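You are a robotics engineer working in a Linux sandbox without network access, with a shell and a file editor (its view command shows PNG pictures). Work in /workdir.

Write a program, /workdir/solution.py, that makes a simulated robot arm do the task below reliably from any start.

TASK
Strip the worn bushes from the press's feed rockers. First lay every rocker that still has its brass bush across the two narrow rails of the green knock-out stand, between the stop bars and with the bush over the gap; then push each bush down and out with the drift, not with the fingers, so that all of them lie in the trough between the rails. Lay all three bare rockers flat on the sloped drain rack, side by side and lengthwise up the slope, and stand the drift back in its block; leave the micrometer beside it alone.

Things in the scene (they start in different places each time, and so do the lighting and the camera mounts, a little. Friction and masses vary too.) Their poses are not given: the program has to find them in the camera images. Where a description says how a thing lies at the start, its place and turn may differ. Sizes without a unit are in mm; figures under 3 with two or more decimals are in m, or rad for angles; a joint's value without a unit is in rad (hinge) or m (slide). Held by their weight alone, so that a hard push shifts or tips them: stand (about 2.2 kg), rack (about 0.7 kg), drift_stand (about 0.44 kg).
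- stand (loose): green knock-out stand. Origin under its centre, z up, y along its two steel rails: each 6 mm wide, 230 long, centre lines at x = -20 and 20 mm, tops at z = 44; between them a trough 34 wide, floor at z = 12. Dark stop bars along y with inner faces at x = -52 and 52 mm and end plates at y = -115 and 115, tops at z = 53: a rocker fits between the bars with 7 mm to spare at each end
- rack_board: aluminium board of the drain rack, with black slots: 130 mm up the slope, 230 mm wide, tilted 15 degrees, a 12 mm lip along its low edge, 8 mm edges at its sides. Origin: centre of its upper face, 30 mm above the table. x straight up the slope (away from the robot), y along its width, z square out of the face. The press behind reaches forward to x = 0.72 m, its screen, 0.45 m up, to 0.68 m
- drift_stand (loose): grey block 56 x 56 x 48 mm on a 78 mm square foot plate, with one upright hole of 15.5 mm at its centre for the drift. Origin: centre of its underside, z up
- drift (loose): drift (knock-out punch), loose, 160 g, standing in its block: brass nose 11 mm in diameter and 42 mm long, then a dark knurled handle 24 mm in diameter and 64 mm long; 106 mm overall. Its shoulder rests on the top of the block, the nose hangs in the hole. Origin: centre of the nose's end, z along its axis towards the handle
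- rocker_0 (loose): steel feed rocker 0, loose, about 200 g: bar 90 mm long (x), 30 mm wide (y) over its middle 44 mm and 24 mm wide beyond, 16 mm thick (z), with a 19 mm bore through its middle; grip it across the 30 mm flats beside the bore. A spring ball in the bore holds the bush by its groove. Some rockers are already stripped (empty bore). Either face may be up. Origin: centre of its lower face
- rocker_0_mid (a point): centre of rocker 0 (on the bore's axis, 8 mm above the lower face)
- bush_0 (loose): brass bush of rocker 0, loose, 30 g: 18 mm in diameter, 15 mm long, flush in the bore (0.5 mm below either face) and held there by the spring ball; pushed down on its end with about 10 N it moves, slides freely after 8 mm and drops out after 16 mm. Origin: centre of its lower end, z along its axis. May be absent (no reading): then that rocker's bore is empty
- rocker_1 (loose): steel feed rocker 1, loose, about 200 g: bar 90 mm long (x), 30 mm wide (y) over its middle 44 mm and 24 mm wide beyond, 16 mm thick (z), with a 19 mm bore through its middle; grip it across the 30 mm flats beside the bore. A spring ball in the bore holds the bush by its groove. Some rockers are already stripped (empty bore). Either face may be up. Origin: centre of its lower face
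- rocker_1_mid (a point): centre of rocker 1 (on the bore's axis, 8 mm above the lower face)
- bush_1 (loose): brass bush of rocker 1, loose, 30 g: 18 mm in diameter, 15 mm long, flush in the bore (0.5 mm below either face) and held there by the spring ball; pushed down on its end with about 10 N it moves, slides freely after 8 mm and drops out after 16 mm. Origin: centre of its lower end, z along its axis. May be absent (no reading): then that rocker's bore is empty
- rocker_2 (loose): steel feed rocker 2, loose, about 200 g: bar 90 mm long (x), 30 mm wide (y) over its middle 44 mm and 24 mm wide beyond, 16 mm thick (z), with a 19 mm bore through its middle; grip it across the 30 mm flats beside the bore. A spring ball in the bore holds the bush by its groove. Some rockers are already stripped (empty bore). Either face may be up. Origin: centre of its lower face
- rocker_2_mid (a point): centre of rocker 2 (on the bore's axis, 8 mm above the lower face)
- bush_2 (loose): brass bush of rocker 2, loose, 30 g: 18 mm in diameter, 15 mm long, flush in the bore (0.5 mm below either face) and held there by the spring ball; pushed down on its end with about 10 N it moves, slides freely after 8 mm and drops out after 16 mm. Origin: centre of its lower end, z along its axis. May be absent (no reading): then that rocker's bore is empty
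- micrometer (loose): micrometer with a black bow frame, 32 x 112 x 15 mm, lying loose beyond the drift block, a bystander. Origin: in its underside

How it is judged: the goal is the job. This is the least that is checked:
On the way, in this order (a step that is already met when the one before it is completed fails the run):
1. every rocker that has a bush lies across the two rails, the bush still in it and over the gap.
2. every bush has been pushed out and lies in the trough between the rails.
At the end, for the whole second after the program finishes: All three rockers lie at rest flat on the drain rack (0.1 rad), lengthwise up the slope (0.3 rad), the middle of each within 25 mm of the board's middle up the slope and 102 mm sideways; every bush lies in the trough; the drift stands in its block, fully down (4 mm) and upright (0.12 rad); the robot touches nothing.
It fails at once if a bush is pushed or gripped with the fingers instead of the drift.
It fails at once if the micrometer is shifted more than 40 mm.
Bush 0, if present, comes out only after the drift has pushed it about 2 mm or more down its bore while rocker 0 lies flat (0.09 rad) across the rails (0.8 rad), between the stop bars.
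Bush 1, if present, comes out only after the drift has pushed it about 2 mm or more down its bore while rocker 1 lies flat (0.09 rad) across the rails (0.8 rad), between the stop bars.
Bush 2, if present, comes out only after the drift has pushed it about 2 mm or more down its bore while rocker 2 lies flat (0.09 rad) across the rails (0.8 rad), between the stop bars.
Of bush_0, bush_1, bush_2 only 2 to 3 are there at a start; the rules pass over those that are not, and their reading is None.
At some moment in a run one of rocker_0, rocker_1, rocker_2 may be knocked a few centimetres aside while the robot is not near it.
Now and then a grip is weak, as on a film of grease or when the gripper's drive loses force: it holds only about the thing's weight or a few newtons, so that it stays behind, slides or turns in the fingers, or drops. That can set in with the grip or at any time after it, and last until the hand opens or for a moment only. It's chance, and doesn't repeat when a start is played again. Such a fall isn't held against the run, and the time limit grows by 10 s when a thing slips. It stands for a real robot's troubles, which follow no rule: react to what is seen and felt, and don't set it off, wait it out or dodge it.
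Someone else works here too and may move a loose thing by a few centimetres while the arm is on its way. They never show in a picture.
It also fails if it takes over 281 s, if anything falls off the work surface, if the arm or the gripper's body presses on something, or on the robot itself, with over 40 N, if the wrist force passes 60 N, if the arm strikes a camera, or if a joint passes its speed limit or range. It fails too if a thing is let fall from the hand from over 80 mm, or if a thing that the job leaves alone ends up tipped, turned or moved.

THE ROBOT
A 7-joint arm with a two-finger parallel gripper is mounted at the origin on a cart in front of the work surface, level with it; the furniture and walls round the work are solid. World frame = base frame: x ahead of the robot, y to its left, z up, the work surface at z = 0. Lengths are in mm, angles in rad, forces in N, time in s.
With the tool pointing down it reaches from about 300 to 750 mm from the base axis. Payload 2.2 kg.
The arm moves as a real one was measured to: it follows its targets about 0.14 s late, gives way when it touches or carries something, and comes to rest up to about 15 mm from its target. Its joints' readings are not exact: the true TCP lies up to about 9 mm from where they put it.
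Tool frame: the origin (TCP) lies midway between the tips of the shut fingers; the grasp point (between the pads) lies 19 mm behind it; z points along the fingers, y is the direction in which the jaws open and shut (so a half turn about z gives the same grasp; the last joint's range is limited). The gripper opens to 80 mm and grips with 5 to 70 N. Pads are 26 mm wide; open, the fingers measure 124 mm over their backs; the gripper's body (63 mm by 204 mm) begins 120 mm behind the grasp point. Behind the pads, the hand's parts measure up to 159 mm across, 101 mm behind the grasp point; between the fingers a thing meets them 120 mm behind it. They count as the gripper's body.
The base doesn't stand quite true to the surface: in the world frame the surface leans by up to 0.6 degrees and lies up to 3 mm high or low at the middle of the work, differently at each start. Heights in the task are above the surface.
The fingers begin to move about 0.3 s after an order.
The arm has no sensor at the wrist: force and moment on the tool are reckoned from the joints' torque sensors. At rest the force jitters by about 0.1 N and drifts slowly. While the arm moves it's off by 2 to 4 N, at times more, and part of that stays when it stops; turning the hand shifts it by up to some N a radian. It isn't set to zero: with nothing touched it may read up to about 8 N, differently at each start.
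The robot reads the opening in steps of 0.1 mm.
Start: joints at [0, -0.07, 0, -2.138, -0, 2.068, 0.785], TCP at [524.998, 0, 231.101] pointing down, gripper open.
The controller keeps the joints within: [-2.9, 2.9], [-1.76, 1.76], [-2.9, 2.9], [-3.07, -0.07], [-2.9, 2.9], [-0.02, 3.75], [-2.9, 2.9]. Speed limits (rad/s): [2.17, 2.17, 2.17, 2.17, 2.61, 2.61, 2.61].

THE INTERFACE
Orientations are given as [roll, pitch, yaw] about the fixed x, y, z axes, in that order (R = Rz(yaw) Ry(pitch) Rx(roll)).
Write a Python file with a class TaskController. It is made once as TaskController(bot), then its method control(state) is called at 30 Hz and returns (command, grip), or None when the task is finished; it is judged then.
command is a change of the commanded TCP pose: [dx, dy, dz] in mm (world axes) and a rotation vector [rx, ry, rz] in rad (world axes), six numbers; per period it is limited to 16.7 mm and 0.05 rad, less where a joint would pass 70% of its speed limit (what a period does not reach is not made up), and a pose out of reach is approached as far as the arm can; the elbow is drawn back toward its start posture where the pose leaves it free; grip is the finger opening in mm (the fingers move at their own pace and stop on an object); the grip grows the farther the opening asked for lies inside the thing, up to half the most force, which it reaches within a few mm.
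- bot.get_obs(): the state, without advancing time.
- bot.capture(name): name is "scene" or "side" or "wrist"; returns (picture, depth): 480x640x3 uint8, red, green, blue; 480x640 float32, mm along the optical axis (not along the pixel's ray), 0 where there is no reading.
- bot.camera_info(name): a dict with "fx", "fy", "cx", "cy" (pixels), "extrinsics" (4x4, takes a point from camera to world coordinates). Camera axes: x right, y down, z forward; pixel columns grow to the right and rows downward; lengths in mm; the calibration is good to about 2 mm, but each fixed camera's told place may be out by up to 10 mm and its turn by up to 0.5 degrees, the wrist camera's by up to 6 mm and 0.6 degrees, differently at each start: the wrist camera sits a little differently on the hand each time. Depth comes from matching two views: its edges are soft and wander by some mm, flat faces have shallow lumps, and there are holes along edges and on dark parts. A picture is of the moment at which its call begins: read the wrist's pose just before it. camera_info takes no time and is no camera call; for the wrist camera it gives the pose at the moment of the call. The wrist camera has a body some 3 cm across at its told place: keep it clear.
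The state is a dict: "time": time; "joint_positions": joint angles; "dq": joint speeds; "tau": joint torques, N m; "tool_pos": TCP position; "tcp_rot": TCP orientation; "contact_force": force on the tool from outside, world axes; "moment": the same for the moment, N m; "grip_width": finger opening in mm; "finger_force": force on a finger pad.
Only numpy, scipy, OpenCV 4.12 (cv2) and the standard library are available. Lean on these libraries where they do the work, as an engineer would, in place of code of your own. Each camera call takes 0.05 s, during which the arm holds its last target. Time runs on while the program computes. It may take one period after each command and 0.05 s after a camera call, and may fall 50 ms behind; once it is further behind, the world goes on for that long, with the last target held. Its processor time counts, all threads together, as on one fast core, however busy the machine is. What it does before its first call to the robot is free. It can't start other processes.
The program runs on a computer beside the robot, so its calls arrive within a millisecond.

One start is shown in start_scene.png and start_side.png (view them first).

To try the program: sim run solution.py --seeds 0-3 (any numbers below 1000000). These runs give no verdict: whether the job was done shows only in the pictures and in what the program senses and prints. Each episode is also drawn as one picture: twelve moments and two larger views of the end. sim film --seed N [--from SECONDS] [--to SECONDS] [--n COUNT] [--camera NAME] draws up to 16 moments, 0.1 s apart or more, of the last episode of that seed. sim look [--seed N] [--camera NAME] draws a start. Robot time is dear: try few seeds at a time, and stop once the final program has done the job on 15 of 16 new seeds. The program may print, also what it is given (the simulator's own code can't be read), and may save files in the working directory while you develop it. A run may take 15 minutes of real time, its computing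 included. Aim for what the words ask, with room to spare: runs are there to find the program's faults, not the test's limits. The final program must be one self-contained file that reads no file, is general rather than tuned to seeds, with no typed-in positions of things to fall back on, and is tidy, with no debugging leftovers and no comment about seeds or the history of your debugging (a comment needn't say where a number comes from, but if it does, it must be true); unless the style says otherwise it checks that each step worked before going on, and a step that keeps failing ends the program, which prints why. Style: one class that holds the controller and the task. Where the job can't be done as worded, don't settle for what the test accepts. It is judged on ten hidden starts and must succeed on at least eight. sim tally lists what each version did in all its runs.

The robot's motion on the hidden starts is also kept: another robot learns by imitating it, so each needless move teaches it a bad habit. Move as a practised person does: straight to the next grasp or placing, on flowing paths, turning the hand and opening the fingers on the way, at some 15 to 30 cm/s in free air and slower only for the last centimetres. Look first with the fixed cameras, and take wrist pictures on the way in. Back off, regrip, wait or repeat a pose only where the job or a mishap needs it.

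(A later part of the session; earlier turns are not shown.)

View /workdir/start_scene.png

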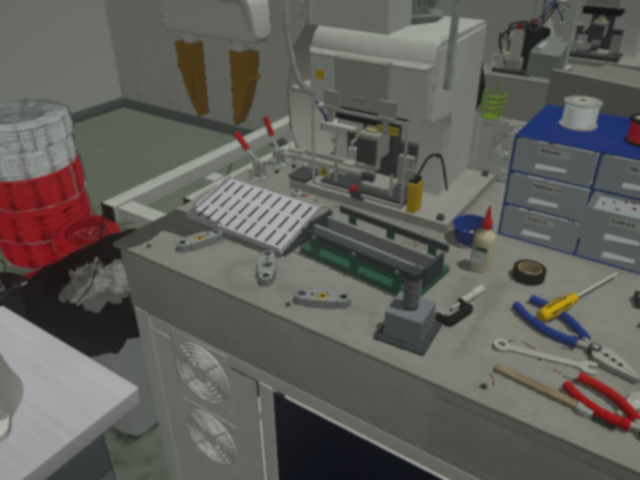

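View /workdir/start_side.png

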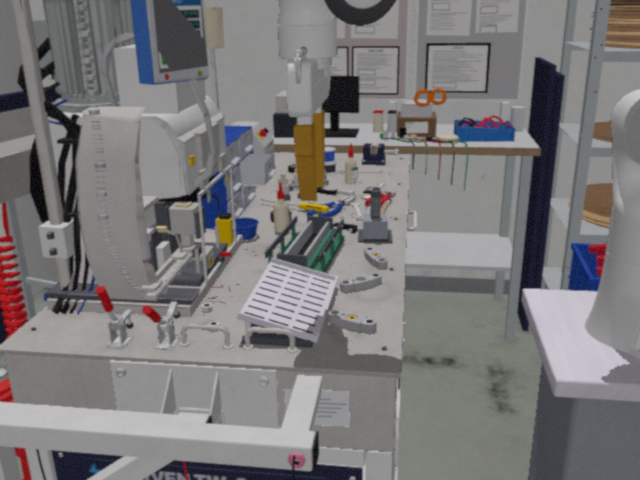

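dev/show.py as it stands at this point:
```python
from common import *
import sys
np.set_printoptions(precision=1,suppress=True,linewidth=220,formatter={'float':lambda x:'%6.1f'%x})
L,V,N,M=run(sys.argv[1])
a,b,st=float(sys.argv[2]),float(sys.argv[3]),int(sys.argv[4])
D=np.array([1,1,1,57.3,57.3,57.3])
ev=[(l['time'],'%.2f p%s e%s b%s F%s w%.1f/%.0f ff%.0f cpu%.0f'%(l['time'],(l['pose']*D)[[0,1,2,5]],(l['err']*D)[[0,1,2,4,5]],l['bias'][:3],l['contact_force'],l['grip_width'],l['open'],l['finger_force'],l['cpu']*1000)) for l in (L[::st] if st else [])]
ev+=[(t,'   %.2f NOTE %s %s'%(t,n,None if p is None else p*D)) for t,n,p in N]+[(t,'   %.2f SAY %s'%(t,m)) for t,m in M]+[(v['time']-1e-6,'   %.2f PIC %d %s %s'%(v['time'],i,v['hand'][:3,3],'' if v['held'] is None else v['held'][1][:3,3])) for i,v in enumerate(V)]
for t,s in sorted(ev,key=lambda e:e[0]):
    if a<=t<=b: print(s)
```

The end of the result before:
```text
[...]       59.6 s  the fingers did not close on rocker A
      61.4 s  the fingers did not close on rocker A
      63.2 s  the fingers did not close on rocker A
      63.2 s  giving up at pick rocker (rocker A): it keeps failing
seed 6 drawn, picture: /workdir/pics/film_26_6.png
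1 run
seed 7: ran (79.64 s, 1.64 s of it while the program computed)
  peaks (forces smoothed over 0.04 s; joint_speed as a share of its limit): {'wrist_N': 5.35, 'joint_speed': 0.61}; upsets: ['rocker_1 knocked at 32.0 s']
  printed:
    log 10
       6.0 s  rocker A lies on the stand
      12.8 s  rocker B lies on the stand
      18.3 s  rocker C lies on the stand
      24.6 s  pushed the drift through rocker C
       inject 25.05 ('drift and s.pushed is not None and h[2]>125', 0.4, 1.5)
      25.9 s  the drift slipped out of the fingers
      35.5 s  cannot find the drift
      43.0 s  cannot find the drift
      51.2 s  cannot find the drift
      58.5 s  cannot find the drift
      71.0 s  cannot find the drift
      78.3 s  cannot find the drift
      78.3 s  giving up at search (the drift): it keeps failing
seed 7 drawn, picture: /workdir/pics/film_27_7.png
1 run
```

```bash
cd /workdir/dev; python3 show.py 9 40.5 43.2 3; python3 show.py 9 52.3 58 3;python3 show.py 9 12 13 0; python3 show.py 9 31.4 38.3 6;  python3 show.py 10 25 36 0
```

View /workdir/pics/film_26_6.png

View /workdir/pics/film_27_7.png

```text
   40.52 PIC 37 [ 590.4  -99.4  139.3] 
   40.52 NOTE the stand [ 599.4  -19.7    4.0   -0.2    0.2   -1.4]
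   40.52 NOTE rocker B [ 599.3  -85.2   64.6   -0.2    0.2   -1.3]
   40.52 NOTE rocker A [ 607.9   79.0   64.0   -0.2    0.2   -1.2]
   40.52 NOTE rocker C [ 600.8  -21.3   64.4   -0.2    0.2   -1.7]
40.64 p[ 593.2  -90.9  136.3   -1.2] e[   2.8    0.1    0.9    0.0   -0.0] b[  -0.8   -5.2    3.0] F[  -0.3    1.8   -0.1] w44.0/44 ff0 cpu36
40.74 p[ 594.3  -86.0  132.7   -1.2] e[   3.3   -0.7   -0.6   -0.1   -0.0] b[   0.4   -5.5    2.9] F[  -1.3    1.4    0.5] w44.0/44 ff0 cpu18
40.84 p[ 596.4  -85.8  127.0   -1.2] e[   1.5   -0.3   -0.6    0.0   -0.0] b[   1.1   -5.6    2.7] F[  -2.8    2.7   -0.0] w44.0/44 ff0 cpu18
40.94 p[ 597.6  -87.2  118.9   -1.4] e[   0.7    1.3   -0.0   -0.0    0.1] b[   1.3   -5.4    2.7] F[  -1.8    0.2    1.1] w44.0/44 ff0 cpu18
41.04 p[ 599.0  -86.8  109.3   -1.4] e[  -0.1    1.3   -0.1   -0.1    0.1] b[   1.3   -5.2    2.7] F[  -0.5    1.3   -0.3] w44.0/44 ff0 cpu19
41.14 p[ 599.5  -85.7   98.2   -1.3] e[  -0.3    0.5   -0.8   -0.0    0.0] b[   1.2   -5.0    2.5] F[  -0.6    1.6    0.6] w44.0/44 ff0 cpu2
41.24 p[ 598.7  -86.0   87.1   -1.4] e[   0.6    0.8   -0.8   -0.1    0.0] b[   1.3   -4.8    2.3] F[  -0.2    0.9    0.3] w44.0/44 ff0 cpu6
41.34 p[ 599.1  -86.4   78.1   -1.4] e[   0.2    1.1   -0.7   -0.1    0.1] b[   1.5   -4.4    2.0] F[  -1.1    1.4   -0.4] w44.0/44 ff0 cpu3
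41.44 p[ 599.6  -85.8   71.1   -1.4] e[  -0.3    0.6    0.0   -0.1    0.0] b[   1.5   -4.1    1.9] F[  -1.3    1.5    1.0] w44.0/44 ff0 cpu2
41.54 p[ 599.2  -85.6   65.0   -1.4] e[   0.2    0.4    0.4   -0.1    0.0] b[   1.4   -3.9    2.0] F[  -1.1    2.2   -0.4] w44.0/44 ff0 cpu3
41.64 p[ 599.1  -85.8   60.1   -1.4] e[   0.2    0.6   -0.9   -0.1    0.0] b[   1.6   -3.7    1.8] F[  -0.9    1.3   -0.7] w44.0/19 ff0 cpu2
41.74 p[ 599.5  -85.8   55.5   -1.4] e[  -0.2    0.6   -1.2   -0.0    0.0] b[   1.5   -3.3    1.0] F[   0.0    2.4    0.7] w44.0/19 ff0 cpu2
41.84 p[ 599.0  -85.7   52.1   -1.3] e[   0.3    0.4   -0.3   -0.1   -0.0] b[   1.6   -3.0    0.6] F[  -0.3    2.9    0.4] w44.0/19 ff0 cpu4
41.94 p[ 599.1  -85.8   51.5   -1.3] e[   0.2    0.5    0.1   -0.1   -0.0] b[   1.7   -2.7    0.6] F[  -1.2    2.6    0.2] w42.8/19 ff0 cpu4
42.04 p[ 599.7  -85.9   51.6   -1.3] e[  -0.4    0.7   -0.1   -0.0   -0.1] b[   1.6   -2.3    0.6] F[  -1.3    2.1   -0.7] w34.7/19 ff0 cpu3
42.14 p[ 599.7  -85.9   51.6   -1.3] e[  -0.4    0.6   -0.0   -0.0   -0.1] b[   1.3   -1.8    0.6] F[  -1.9    3.4    0.4] w26.7/19 ff35 cpu3
42.24 p[ 599.7  -85.9   51.6   -1.3] e[  -0.4    0.6    0.0   -0.1   -0.1] b[   1.1   -1.4    0.6] F[  -2.3    3.1    1.1] w26.7/19 ff35 cpu2
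42.34 p[ 599.7  -85.9   51.7   -1.2] e[  -0.4    0.6   -0.1   -0.0   -0.1] b[   0.9   -1.2    0.6] F[  -1.7    2.8   -2.1] w27.9/19 ff18 cpu3
   42.44 PIC 38 [ 600.2  -86.2   53.4] [  -0.4    0.0   13.0]
   42.44 NOTE the rack [ 606.6 -266.9   35.1   -0.1  -14.9   -2.7]
42.49 p[ 600.0  -86.5   55.8   -1.3] e[  -0.7    1.2    3.0    0.0   -0.1] b[   0.8   -1.0    0.8] F[  -0.5    1.8   -3.2] w27.5/19 ff17 cpu66
   42.56 PIC 39 [ 599.6  -86.8   60.8] [  -0.7    0.0   11.8]
   42.61 SAY rocker B slipped out of the fingers
42.64 p[ 599.7  -87.7   71.5   -1.3] e[  -0.4    1.9    4.1   -0.0    0.2] b[   0.7   -0.5    2.0] F[  -0.2    0.5    0.2] w20.5/44 ff0 cpu2
42.74 p[ 601.2  -89.5   85.5   -0.7] e[  -2.2    1.3    0.3    0.3    0.8] b[  -0.2    0.4    2.8] F[  -0.9    2.9    0.6] w19.2/44 ff0 cpu4
42.84 p[ 600.3  -90.0   92.4    0.2] e[  -1.4    0.5   -2.2    0.3    0.6] b[  -1.0    0.6    2.4] F[   0.1    1.8   -0.3] w19.0/44 ff0 cpu4
42.94 p[ 598.4  -90.3   95.7    0.6] e[   0.5    0.9   -0.5    0.0    0.2] b[  -1.0    0.9    1.8] F[  -0.5    1.0    0.8] w20.1/44 ff0 cpu4
   43.01 PIC 40 [ 598.8  -90.1   98.2] 
   43.01 NOTE the stand [ 599.7  -19.1    4.4   -0.1    0.2   -1.4]
   43.01 NOTE the rack [ 607.1 -268.5   34.9   -0.1  -14.8   -1.8]
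   43.01 NOTE rocker A [ 609.4   78.6   64.5   -0.1    0.2   -0.4]
   43.01 NOTE rocker C [ 600.4  -20.8   64.7   -0.1    0.2   -1.2]
   43.01 NOTE rocker B [ 599.6  -88.3   64.9   -0.1    0.2   -1.4]
   43.01 SAY found rocker B
   43.09 PIC 41 [ 599.3  -90.1  102.6] 
   43.09 NOTE the stand [ 599.6  -19.5    4.3   -0.1    0.2   -1.4]
   43.09 NOTE rocker B [ 599.0  -88.3   64.7   -0.1    0.2   -0.5]
   43.09 NOTE rocker A [ 608.9   78.6   64.1   -0.1    0.2   -0.5]
   43.09 NOTE rocker C [ 600.7  -20.9   64.6   -0.1    0.2   -1.5]
43.14 p[ 599.5  -90.2  105.1    0.4] e[  -0.6    0.7    2.6    0.1    0.4] b[  -1.0    1.2    2.8] F[  -0.2    1.9   -0.1] w38.0/44 ff0 cpu63
52.34 p[ 595.7 -268.0   35.5   -2.2] e[  -0.7    0.2   -1.4    0.1    0.2] b[   8.8   -4.4    2.7] F[   1.2    1.7    0.1] w42.3/44 ff0 cpu14
   52.41 SAY rocker C lies on the rack
52.44 p[ 597.3 -268.6   36.9   -2.2] e[  -2.3    0.8   -1.4    0.3    0.2] b[   8.4   -4.3    2.3] F[   0.0    1.5   -0.2] w43.8/37 ff0 cpu2
52.54 p[ 599.5 -269.2   41.9   -2.1] e[  -4.4    1.3    0.1    0.5    0.1] b[   7.8   -4.1    2.2] F[   0.2    2.3    0.3] w43.9/37 ff0 cpu24
52.64 p[ 599.5 -267.9   52.3   -2.0] e[  -4.5    0.1    2.4    0.4   -0.1] b[   7.2   -4.1    2.4] F[  -0.5    2.4   -0.3] w44.0/37 ff0 cpu26
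52.74 p[ 600.4 -266.9   68.8   -1.7] e[  -5.4   -0.7    0.9    0.5   -0.4] b[   6.4   -4.1    2.7] F[  -0.8    1.8   -1.8] w42.8/37 ff0 cpu27
52.84 p[ 600.5 -265.3   83.6   -1.8] e[  -5.3    1.5   -0.6    0.6   -0.3] b[   5.4   -4.0    2.7] F[   0.9    1.8    2.1] w37.6/37 ff0 cpu29
52.94 p[ 600.3 -257.9   90.8   -1.9] e[  -4.8    2.8    0.4    0.6   -0.1] b[   4.8   -3.7    2.7] F[  -1.4    1.6    0.7] w36.8/37 ff0 cpu30
53.04 p[ 601.4 -242.4   91.3   -1.7] e[  -5.4    0.5    1.3    0.5   -0.3] b[   4.3   -3.6    2.7] F[   0.3    1.7    0.5] w36.7/37 ff0 cpu27
53.14 p[ 602.6 -224.1   90.2   -1.6] e[  -5.8   -0.3    2.3    0.4   -0.4] b[   3.9   -3.6    2.9] F[   0.5    1.2   -0.8] w36.6/37 ff0 cpu29
53.24 p[ 603.3 -203.9   90.1   -1.5] e[  -5.6    0.6    2.4    0.4   -0.3] b[   3.6   -3.6    3.0] F[   0.3    0.6   -0.0] w36.6/37 ff0 cpu28
53.34 p[ 604.4 -178.6   90.5   -1.5] e[  -5.7   -0.5    1.8    0.4   -0.3] b[   3.4   -3.6    3.1] F[  -0.2    0.6    0.8] w36.6/37 ff0 cpu29
53.44 p[ 605.1 -150.6   90.7   -1.3] e[  -5.4   -1.8    1.6    0.4   -0.3] b[   3.1   -3.6    3.2] F[  -0.0    2.3    1.1] w36.6/37 ff0 cpu32
53.54 p[ 605.3 -122.7   90.4   -1.1] e[  -4.4   -1.4    1.7    0.3   -0.3] b[   2.9   -3.7    3.2] F[   0.2    0.1    1.7] w36.6/37 ff0 cpu26
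53.64 p[ 604.4  -93.0   89.7   -1.0] e[  -2.3   -1.9    2.4    0.3   -0.3] b[   2.8   -3.8    3.3] F[  -1.6    1.5   -0.3] w36.6/37 ff0 cpu27
53.74 p[ 603.9  -63.1   90.3   -0.8] e[  -0.7   -2.7    1.6    0.3   -0.3] b[   2.8   -3.9    3.4] F[  -0.6    0.3   -0.4] w36.6/37 ff0 cpu28
   53.84 PIC 50 [ 604.1  -35.4   93.1] 
   53.84 NOTE the stand [ 600.0  -18.7    4.6   -0.1    0.1   -1.3]
   53.84 NOTE rocker A [ 609.0   79.8   64.7   -0.1    0.1    0.1]
53.89 p[ 604.1  -22.3   94.2   -0.7] e[   0.9   -1.5   -2.4    0.5   -0.3] b[   2.8   -4.0    3.4] F[  -0.8    4.1    1.5] w36.6/37 ff0 cpu67
53.99 p[ 604.0    0.7   94.2   -0.6] e[   2.1    1.1   -2.5    0.7   -0.3] b[   2.9   -4.0    3.2] F[  -0.2    0.8    0.7] w36.6/37 ff0 cpu29
54.09 p[ 604.1   25.4   93.2   -0.5] e[   2.8   -0.5   -1.6    0.3   -0.2] b[   3.2   -3.9    3.0] F[   0.2    3.1    0.9] w36.6/37 ff0 cpu29
54.19 p[ 607.4   47.0   92.9   -0.2] e[   0.3   -2.5   -1.4    0.5   -0.4] b[   3.3   -4.3    2.8] F[   0.8    4.2    0.8] w36.6/37 ff0 cpu31
54.29 p[ 606.9   60.6   91.5   -0.0] e[   1.3   -0.4   -0.0    0.4   -0.3] b[   3.5   -4.5    2.7] F[  -0.6    1.7    1.6] w36.6/37 ff0 cpu21
   54.36 PIC 51 [ 606.5   67.4   90.8] 
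   54.36 NOTE the stand [ 601.5  -19.0    4.8   -0.0    0.0   -1.2]
   54.36 NOTE rocker A [ 610.2   80.9   65.1   -0.0    0.0   -0.5]
54.44 p[ 608.1   75.0   90.2    0.2] e[   0.7    0.3   -0.4    0.4   -0.2] b[   4.1   -4.3    2.7] F[  -1.7    2.0    1.7] w36.6/37 ff0 cpu57
54.54 p[ 608.8   80.1   87.4    0.4] e[   0.1   -0.9   -0.7    0.4   -0.3] b[   4.1   -4.7    2.2] F[  -1.5    3.0    0.5] w36.6/37 ff0 cpu42
54.64 p[ 607.6   79.3   83.6    0.3] e[   1.4    0.6    0.2    0.1   -0.2] b[   4.8   -4.7    2.2] F[  -0.4    1.6   -0.0] w36.6/37 ff0 cpu5
54.74 p[ 608.8   78.5   82.2    0.1] e[   0.4    1.5    0.5    0.0   -0.1] b[   5.2   -4.0    2.4] F[   0.8    0.6    1.2] w36.6/37 ff0 cpu4
54.84 p[ 608.8   79.6   80.1   -0.1] e[   0.9    0.8    0.5   -0.1   -0.1] b[   5.5   -3.5    2.6] F[  -1.1   -0.2   -0.0] w36.6/37 ff0 cpu4
54.94 p[ 609.4   80.4   76.3   -0.3] e[   0.7    0.3   -0.5   -0.0   -0.2] b[   5.8   -3.3    2.5] F[  -0.9    1.4    1.8] w36.6/37 ff0 cpu3
55.04 p[ 610.2   80.1   70.7   -0.4] e[  -0.0    0.7   -0.9   -0.0   -0.1] b[   5.9   -3.1    2.2] F[  -1.3    1.7    0.5] w36.6/37 ff0 cpu2
55.14 p[ 610.3   80.0   64.3   -0.5] e[  -0.1    0.8   -0.4   -0.1   -0.1] b[   5.8   -2.6    1.9] F[  -0.2    2.1    0.8] w36.6/19 ff0 cpu2
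55.24 p[ 610.4   80.4   59.7   -0.4] e[  -0.2    0.4   -0.1   -0.1   -0.1] b[   5.7   -2.2    1.8] F[   1.6    1.2   -0.9] w36.6/19 ff0 cpu2
55.34 p[ 610.6   80.5   58.5   -0.4] e[  -0.4    0.4   -0.4   -0.1   -0.1] b[   5.5   -2.0    1.6] F[   0.3    1.1   -0.4] w36.6/19 ff0 cpu2
55.44 p[ 611.1   80.4   58.5   -0.4] e[  -0.9    0.4   -0.5   -0.0   -0.1] b[   5.0   -1.7    1.3] F[   0.5    1.3   -0.1] w33.2/19 ff0 cpu3
55.54 p[ 611.1   80.5   58.5   -0.4] e[  -0.9    0.4   -0.5   -0.0   -0.1] b[   4.4   -1.4    1.0] F[   0.6    1.0   -0.6] w24.8/19 ff36 cpu2
55.64 p[ 611.2   80.5   58.5   -0.4] e[  -0.9    0.4   -0.4    0.0   -0.1] b[   3.8   -1.2    0.7] F[   0.3    0.9   -0.1] w24.2/38 ff35 cpu3
55.74 p[ 611.2   80.4   58.5   -0.4] e[  -0.9    0.4   -0.4    0.0   -0.1] b[   3.2   -0.9    0.4] F[   0.2    0.8    0.7] w24.2/38 ff35 cpu4
55.84 p[ 611.2   80.5   58.4   -0.4] e[  -1.0    0.4   -0.4    0.0   -0.1] b[   2.6   -0.6    0.2] F[  -0.5    0.9    0.9] w24.3/38 ff35 cpu3
55.94 p[ 611.2   80.5   58.4   -0.4] e[  -0.9    0.4   -0.4    0.0   -0.2] b[   2.0   -0.4   -0.1] F[  -1.1    1.1    1.5] w28.0/38 ff7 cpu6
   55.98 SAY the fingers did not close on rocker A
56.04 p[ 611.0   80.2   58.2   -0.4] e[  -0.8    0.6   -0.2    0.0   -0.1] b[   1.4   -0.0   -0.2] F[  -0.7    1.5    0.4] w36.0/37 ff0 cpu3
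56.14 p[ 611.1   79.6   58.3   -0.4] e[  -0.9    1.3   -0.2    0.0   -0.1] b[   1.0    0.4   -0.3] F[  -1.5    1.2    0.2] w38.1/37 ff0 cpu4
   56.21 PIC 52 [ 611.6   79.8   59.3] 
   56.21 NOTE the stand [ 601.6  -17.3    4.9    0.0    0.0   -1.3]
   56.21 NOTE rocker A [ 610.6   80.6   65.3    0.0    0.0    0.2]
56.29 p[ 612.4   80.4   62.7   -0.3] e[  -2.2    0.4    2.0    0.3   -0.2] b[   0.6    0.6   -0.1] F[  -0.6    0.8   -0.0] w38.0/37 ff0 cpu60
56.39 p[ 611.0   80.4   70.0   -0.4] e[  -0.8    0.5    4.2    0.2   -0.1] b[   0.0    0.8    1.5] F[  -0.3    2.6   -0.5] w36.8/37 ff0 cpu4
56.49 p[ 611.3   80.1   80.4   -0.5] e[  -1.1    0.8    1.9    0.2   -0.0] b[  -0.3    1.2    3.3] F[  -1.3    2.6    1.2] w36.7/37 ff0 cpu4
56.59 p[ 612.3   80.7   83.8   -0.6] e[  -2.0    0.3    0.8    0.5    0.1] b[  -1.2    1.4    3.6] F[  -1.1    2.4    1.0] w36.6/37 ff0 cpu3
56.69 p[ 609.4   80.4   80.4   -0.5] e[   1.0    0.5   -0.5    0.1    0.4] b[  -1.2    1.6    3.7] F[  -1.3    1.6   -0.2] w36.6/37 ff0 cpu4
56.79 p[ 609.1   80.2   76.0   -0.5] e[   1.4    0.6   -2.0   -0.1    0.6] b[  -0.6    1.9    3.1] F[  -0.1    2.0    1.8] w36.6/37 ff0 cpu3
56.89 p[ 610.3   80.4   69.2   -0.2] e[   0.3    0.2   -1.3    0.1    0.5] b[  -0.3    2.0    2.3] F[  -0.4    1.6    1.2] w36.6/19 ff0 cpu3
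56.99 p[ 609.5   80.2   62.4   -0.2] e[   1.0    0.4    0.0   -0.1    0.4] b[   0.2    2.2    2.1] F[  -0.9    2.5   -1.5] w36.6/19 ff0 cpu5
57.09 p[ 609.6   80.2   59.4   -0.2] e[   0.9    0.4   -0.3   -0.1    0.4] b[   0.9    2.5    2.1] F[   0.1    1.6   -1.2] w36.6/19 ff0 cpu2
57.19 p[ 610.4   80.6   59.3   -0.1] e[   0.2   -0.0   -1.0   -0.0    0.3] b[   1.1    2.5    1.5] F[  -1.2    2.7   -0.2] w36.6/19 ff0 cpu1
57.29 p[ 610.5   80.6   59.3   -0.0] e[   0.0    0.0   -0.9    0.0    0.2] b[   1.2    2.5    0.9] F[  -1.2    2.6   -0.7] w30.4/19 ff0 cpu2
57.39 p[ 610.6   80.5   59.2   -0.0] e[   0.0    0.1   -0.9    0.0    0.2] b[   1.2    2.6    0.3] F[  -1.0    2.8   -1.2] w23.8/38 ff36 cpu5
57.49 p[ 610.6   80.5   59.2    0.0] e[   0.0    0.1   -0.9    0.0    0.2] b[   1.2    2.7   -0.3] F[  -1.1    2.9   -1.0] w23.6/38 ff36 cpu1
57.59 p[ 610.6   80.5   59.2    0.0] e[   0.0    0.1   -0.9    0.0    0.2] b[   1.2    2.7   -0.9] F[  -1.5    2.4   -0.6] w23.6/38 ff36 cpu3
57.69 p[ 610.6   80.5   59.2    0.1] e[   0.0    0.1   -0.9    0.0    0.2] b[   1.2    2.8   -1.4] F[  -1.2    2.6    0.0] w23.6/38 ff36 cpu2
57.79 p[ 610.6   80.6   59.1    0.1] e[   0.0    0.1   -0.8    0.0    0.1] b[   1.2    2.8   -2.0] F[  -1.1    2.5   -0.7] w30.0/37 ff0 cpu24
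   57.79 SAY the fingers did not close on rocker A
57.89 p[ 610.5   80.7   58.4    0.1] e[   0.1   -0.1   -0.1   -0.0    0.1] b[   1.3    2.8   -2.2] F[  -0.6    2.2   -1.2] w36.7/37 ff0 cpu4
   57.99 PIC 53 [ 610.7   80.6   58.7] 
   57.99 NOTE the stand [ 601.5  -17.8    5.0    0.0    0.1   -1.3]
   57.99 NOTE rocker A [ 610.8   80.5   65.3    0.0    0.1    0.3]
   12.31 PIC 14 [ 559.4 -146.7   91.3] 
   12.31 NOTE rocker C [ 495.4 -243.1   20.8   -0.1   -0.1  -82.5]
   12.72 PIC 15 [ 523.5 -202.3   91.3] 
   12.72 NOTE rocker C [ 494.5 -243.5   20.7   -0.0   -0.1  -81.5]
31.44 p[ 612.2   79.9  111.0    0.1] e[   0.2    0.0    0.4   -0.1   -0.1] b[   3.4   -2.2    4.0] F[  -1.3    2.1   -1.9] w20.2/13 ff35 cpu4
   31.54 SAY pushed the drift through rocker A
31.64 p[ 612.9   79.9  107.8    0.1] e[  -0.4    0.1   -0.6   -0.0   -0.1] b[   3.2   -2.2    4.0] F[  -2.2    1.7   -2.1] w20.2/13 ff35 cpu3
31.84 p[ 613.9   80.0  111.8    0.1] e[  -1.4   -0.0    1.2    0.2   -0.1] b[   2.9   -2.1    3.8] F[  -1.0    2.7   -2.8] w20.2/13 ff35 cpu2
   31.94 PIC 30 [ 613.5   79.6  121.8] [  -1.7    0.0  -63.1]
   31.94 NOTE the block None
32.09 p[ 614.4   78.8  142.5    0.1] e[  -2.0    1.0    1.2    0.4   -0.1] b[   2.1   -1.9    4.6] F[  -0.2    2.4    1.3] w20.2/13 ff35 cpu7
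32.29 p[ 611.9   71.0  155.0   -0.5] e[  -1.8    1.4    0.6    0.3    0.5] b[   1.3   -0.8    5.3] F[  -1.4    3.6   -1.4] w20.2/13 ff35 cpu7
32.49 p[ 605.2   49.9  152.7   -0.3] e[  -1.6    1.9    2.9   -0.2    0.2] b[   0.7   -0.5    5.7] F[  -0.0    3.5   -1.1] w20.2/13 ff35 cpu5
   32.56 PIC 31 [ 602.3   40.1  153.4] [  -1.8    0.0  -63.3]
   32.56 NOTE the stand [ 601.3  -19.1    4.6   -0.1    0.1   -1.5]
   32.56 NOTE rocker A [ 611.1   80.3   64.8   -0.1    0.1   -0.7]
   32.56 NOTE rocker B [ 601.5  -84.0   64.7   -0.1    0.1   -1.0]
   32.56 NOTE rocker C [ 602.0  -20.2   64.8   -0.1    0.1    0.4]
32.74 p[ 592.7    8.0  154.9   -0.2] e[  -2.7    1.0    0.8   -0.1    0.2] b[   0.4   -0.3    5.9] F[   0.1    4.9    0.2] w20.2/13 ff35 cpu26
32.94 p[ 577.1  -40.2  154.6   -0.4] e[  -1.3    4.0    1.1   -0.3    0.4] b[   0.3    0.0    6.0] F[  -1.4    1.0   -1.6] w20.2/13 ff35 cpu6
33.14 p[ 559.1  -93.0  154.6   -0.3] e[   0.0    3.8    1.3   -0.4    0.3] b[   0.2    0.3    6.1] F[  -1.0    3.3   -3.5] w20.2/13 ff35 cpu6
33.34 p[ 540.7 -151.2  155.2   -0.3] e[  -0.0    4.0    0.7   -0.3    0.3] b[   0.2    0.6    6.1] F[   1.3    1.7   -1.3] w20.2/13 ff35 cpu6
33.54 p[ 519.6 -210.4  155.2   -0.3] e[   2.2    3.0    0.7   -0.3    0.3] b[   0.3    0.8    6.2] F[   0.3    1.5   -1.0] w20.2/13 ff35 cpu7
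33.74 p[ 497.7 -266.9  157.7   -0.3] e[   5.4    0.4   -1.7    0.1    0.3] b[   0.6    0.9    6.2] F[  -2.0    2.1   -1.3] w20.2/13 ff35 cpu8
33.94 p[ 480.4 -321.5  157.1   -0.3] e[   5.2   -0.2   -1.0    0.2    0.3] b[   1.1    1.0    6.0] F[  -1.2    2.5   -0.9] w20.2/13 ff35 cpu5
   34.04 PIC 32 [ 473.2 -346.4  156.9] [  -1.7    0.0  -63.2]
   34.04 NOTE the block [ 442.3 -457.0    5.3   -0.3    0.3  -14.3]
34.19 p[ 463.8 -379.0  157.0   -0.3] e[   3.1   -1.9   -0.9    0.2    0.3] b[   1.6    0.8    5.9] F[   0.9    3.9   -1.2] w20.2/13 ff35 cpu7
34.39 p[ 451.8 -417.9  157.3   -0.4] e[   3.9    0.2   -1.1    0.1    0.4] b[   2.7    0.6    5.6] F[   1.3    2.6   -0.9] w20.2/13 ff35 cpu5
   34.46 PIC 33 [ 449.3 -427.7  156.8] [  -2.2    0.0  -63.1]
   34.46 NOTE the block [ 440.4 -457.0    5.1   -0.4    0.4  -15.7]
34.64 p[ 445.9 -445.3  155.0   -0.3] e[   2.3   -1.6    0.5   -0.0    0.3] b[   4.7   -0.2    5.7] F[  -0.6    2.1   -1.4] w20.2/13 ff35 cpu5
   34.67 PIC 34 [ 445.4 -448.3  154.2] [  -1.9    0.0  -63.2]
   34.67 NOTE the block [ 440.2 -457.7    4.9   -0.4    0.4  -14.5]
34.89 p[ 442.2 -454.7  144.2   -0.3] e[   2.2   -1.7   -0.1   -0.3    0.3] b[   7.3   -0.9    6.0] F[  -1.1    1.4   -2.2] w20.2/13 ff35 cpu3
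35.09 p[ 444.6 -455.3  135.3   -0.2] e[  -1.3   -1.4    0.2   -0.0    0.1] b[   6.8   -2.7    6.1] F[  -0.8    2.8   -0.5] w20.2/13 ff35 cpu5
35.29 p[ 444.7 -456.2  126.7   -0.2] e[  -1.6   -0.9   -1.3    0.1    0.2] b[   5.6   -3.8    5.0] F[  -1.3    2.5   -2.1] w20.2/13 ff35 cpu8
35.49 p[ 444.8 -456.8  124.3   -0.2] e[  -1.7   -0.3   -0.1    0.2    0.2] b[   3.0   -4.9    4.4] F[  -0.5    3.4   -1.2] w20.2/13 ff35 cpu6
35.69 p[ 444.5 -457.2  123.9   -0.0] e[  -1.4    0.1    0.2    0.1    0.0] b[   1.3   -4.6    4.5] F[   0.0    1.8   -2.0] w20.2/13 ff35 cpu6
35.89 p[ 444.0 -457.9  123.6    0.1] e[  -0.9    0.8    0.5    0.1   -0.1] b[  -0.3   -4.1    5.0] F[  -0.8    2.4   -1.6] w20.2/13 ff35 cpu5
36.09 p[ 444.0 -457.8  123.3    0.3] e[  -0.9    0.7    0.8    0.1   -0.3] b[  -1.4   -3.1    5.9] F[  -1.0    3.4   -1.5] w20.2/13 ff35 cpu7
36.29 p[ 443.8 -458.1  123.1    0.3] e[  -0.7    1.0    1.1    0.0   -0.3] b[  -2.4   -1.9    7.2] F[  -1.7    2.8   -2.0] w20.2/13 ff35 cpu6
36.49 p[ 443.8 -457.7  123.4    0.2] e[  -0.7    0.6    0.7    0.0   -0.2] b[  -3.4   -0.9    8.4] F[  -1.3    2.3   -1.8] w20.2/13 ff35 cpu7
36.69 p[ 443.3 -457.4  123.9    0.2] e[  -0.2    0.3    0.3    0.0   -0.2] b[  -3.9   -0.3    8.9] F[   0.4    1.8   -2.1] w20.2/13 ff35 cpu4
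36.89 p[ 442.8 -456.6  121.3    0.1] e[   0.3   -0.5    0.6    0.1   -0.1] b[  -4.0   -0.4    9.7] F[  -0.7    2.1   -2.6] w20.2/13 ff35 cpu5
37.09 p[ 441.9 -455.6  116.0    0.1] e[   1.2   -1.5   -2.4    0.2   -0.1] b[  -3.3   -1.2    8.7] F[  -1.3    2.5   -1.4] w20.2/13 ff35 cpu2
37.29 p[ 442.0 -455.8  102.6    0.1] e[   1.1   -1.4   -1.4    0.1   -0.1] b[  -2.3   -2.4    7.2] F[   1.4    0.9   -2.3] w20.2/13 ff35 cpu4
37.49 p[ 442.4 -456.3   89.0    0.1] e[   0.7   -0.8   -0.7    0.0   -0.1] b[  -1.7   -3.1    6.6] F[  -1.0    1.4   -0.9] w20.2/13 ff35 cpu1
37.69 p[ 442.6 -456.6   79.2    0.1] e[   0.5   -0.5   -1.0    0.0   -0.1] b[  -1.0   -3.8    5.4] F[  -1.1    0.8   -1.1] w20.2/13 ff35 cpu5
37.89 p[ 442.9 -457.0   75.1    0.0] e[   0.2   -0.2   -1.3    0.0   -0.0] b[  -0.5   -4.3    4.3] F[  -0.0    2.0    0.4] w20.2/42 ff35 cpu2
38.09 p[ 443.0 -457.0   75.0    0.0] e[   0.1   -0.1   -1.3    0.1   -0.0] b[  -0.4   -4.4    2.6] F[   0.3    2.0    0.6] w23.7/42 ff0 cpu2
   38.16 PIC 35 [ 443.1 -457.1   75.0] 
   38.16 NOTE the block None
   38.16 NOTE the drift [ 441.2 -457.1   10.9   -0.4    0.4  -14.5]
   38.24 SAY the drift stands in its block
   25.00 NOTE the stand [ 550.5 -289.3    3.5   -0.3   -0.1   -3.4]
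   25.00 NOTE rocker B [ 551.2 -289.2   63.6   -0.3   -0.1   -2.7]
   25.00 NOTE rocker A [ 554.6 -224.1   63.3   -0.3   -0.1   -3.0]
   25.00 NOTE rocker C [ 545.4 -354.4   63.9   -0.3   -0.1   -4.0]
   25.42 PIC 27 [ 553.6 -330.2  153.6] [  -0.8    0.0  -63.8]
   25.42 NOTE the stand [ 550.7 -289.6    3.7   -0.2   -0.1   -3.4]
   25.42 NOTE rocker B [ 550.9 -289.5   63.8   -0.2   -0.1   -3.6]
   25.42 NOTE rocker A [ 555.2 -224.4   63.5   -0.2   -0.1   -2.8]
   25.42 NOTE rocker C [ 545.7 -353.6   63.6   -0.2   -0.1   -6.0]
   25.63 PIC 28 [ 555.4 -297.4  154.6] [  -1.5    0.0  -64.5]
   25.63 NOTE the block None
   25.75 PIC 29 [ 551.6 -291.8  154.3] [  -1.5    0.0  -64.5]
   25.75 NOTE the stand [ 551.2 -289.3    4.0   -0.2   -0.2   -3.4]
   25.75 NOTE rocker C [ 544.1 -379.3   64.4   -0.2   -0.2  -15.9]
   25.75 NOTE rocker A [ 555.5 -224.1   64.0   -0.2   -0.2   -3.0]
   25.90 SAY the drift slipped out of the fingers
   26.37 PIC 30 [ 523.6 -328.1  185.8] 
   26.37 NOTE the stand [ 550.2 -289.8    3.4   -0.2   -0.1   -3.5]
   26.37 NOTE the block None
   26.37 NOTE rocker A [ 554.6 -224.3   63.4   -0.2   -0.1   -3.9]
   26.37 NOTE rocker B [ 550.1 -283.2   63.5   -0.2   -0.1   -0.9]
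   26.37 NOTE rocker C [ 542.1 -385.1   63.9   -0.2   -0.2  -14.2]
   26.37 NOTE the block None
   26.37 NOTE the drift None
   27.08 PIC 31 [ 498.6 -307.2  160.9] 
   27.08 NOTE the stand [ 550.3 -288.6    3.5   -0.2   -0.2   -3.4]
   27.08 NOTE the block [ 429.6 -466.7    3.8   -0.2   -0.2   -4.0]
   27.08 NOTE rocker A [ 554.4 -223.4   63.4   -0.2   -0.2   -2.8]
   27.08 NOTE rocker B [ 551.1 -282.6   63.5   -0.2   -0.2   -1.1]
   27.08 NOTE rocker C [ 542.1 -383.8   63.9   -0.2   -0.2  -13.2]
   27.08 NOTE the block [ 429.5 -466.2    3.8   -0.2   -0.2   -4.4]
   27.08 NOTE the drift None
   27.13 PIC 32 [ 498.1 -306.4  158.1] 
   27.18 PIC 33 [ 497.7 -305.8  156.0] 
   29.27 PIC 34 [ 597.2  100.1  153.1] 
   29.27 NOTE the rack [ 570.6  -33.3   36.6    0.0  -15.4    0.7]
   29.27 NOTE the block None
   29.27 NOTE the drift None
   30.62 PIC 35 [ 597.8 -116.2  158.0] 
   30.62 NOTE the stand [ 555.6 -279.5    5.1   -0.1   -0.3   -2.8]
   30.62 NOTE the rack [ 567.2  -36.4   34.8   -0.1  -15.2    0.4]
   30.62 NOTE rocker A [ 557.8 -222.3   65.2   -0.1   -0.3   -1.6]
   30.62 NOTE rocker B [ 554.6 -281.5   65.2   -0.1   -0.3   -0.2]
   30.62 NOTE the block None
   30.62 NOTE the drift None
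   32.71 PIC 36 [ 388.7 -448.6  155.5] 
   32.71 NOTE the block [ 425.3 -466.4    1.3   -0.2   -0.0   -3.4]
   32.71 NOTE rocker C [ 539.6 -381.5   60.8   -0.2   -0.0   -9.8]
   32.71 NOTE the block [ 425.2 -466.3    1.3   -0.2   -0.0   -3.9]
   32.71 NOTE the drift None
   33.96 PIC 37 [ 497.8 -287.6  149.9] 
   33.96 NOTE the stand [ 550.6 -288.5    3.2   -0.2   -0.1   -3.3]
   33.96 NOTE the block [ 429.6 -465.1    3.6   -0.2   -0.1   -4.2]
   33.96 NOTE rocker A [ 547.0 -231.4   63.1   -0.2   -0.1   -6.2]
   33.96 NOTE rocker B [ 551.1 -282.3   63.2   -0.2   -0.1   -0.3]
   33.96 NOTE rocker C [ 542.3 -383.1   63.6   -0.2   -0.2  -13.7]
   33.96 NOTE the block [ 429.7 -465.4    3.6   -0.2   -0.1   -3.7]
   33.96 NOTE the drift None
   35.54 PIC 38 [ 525.8   -8.1  152.1] 
   35.54 NOTE the rack [ 568.5  -36.6   35.3   -0.0  -15.4    0.3]
   35.54 NOTE the block None
   35.54 NOTE the drift None
   35.54 SAY cannot find the drift
   35.79 PIC 39 [ 526.8   -2.1  154.9] 
   35.79 NOTE the rack [ 568.6  -37.1   35.3   -0.0  -15.4    0.3]
   35.79 NOTE the block None
   35.79 NOTE the drift None
```

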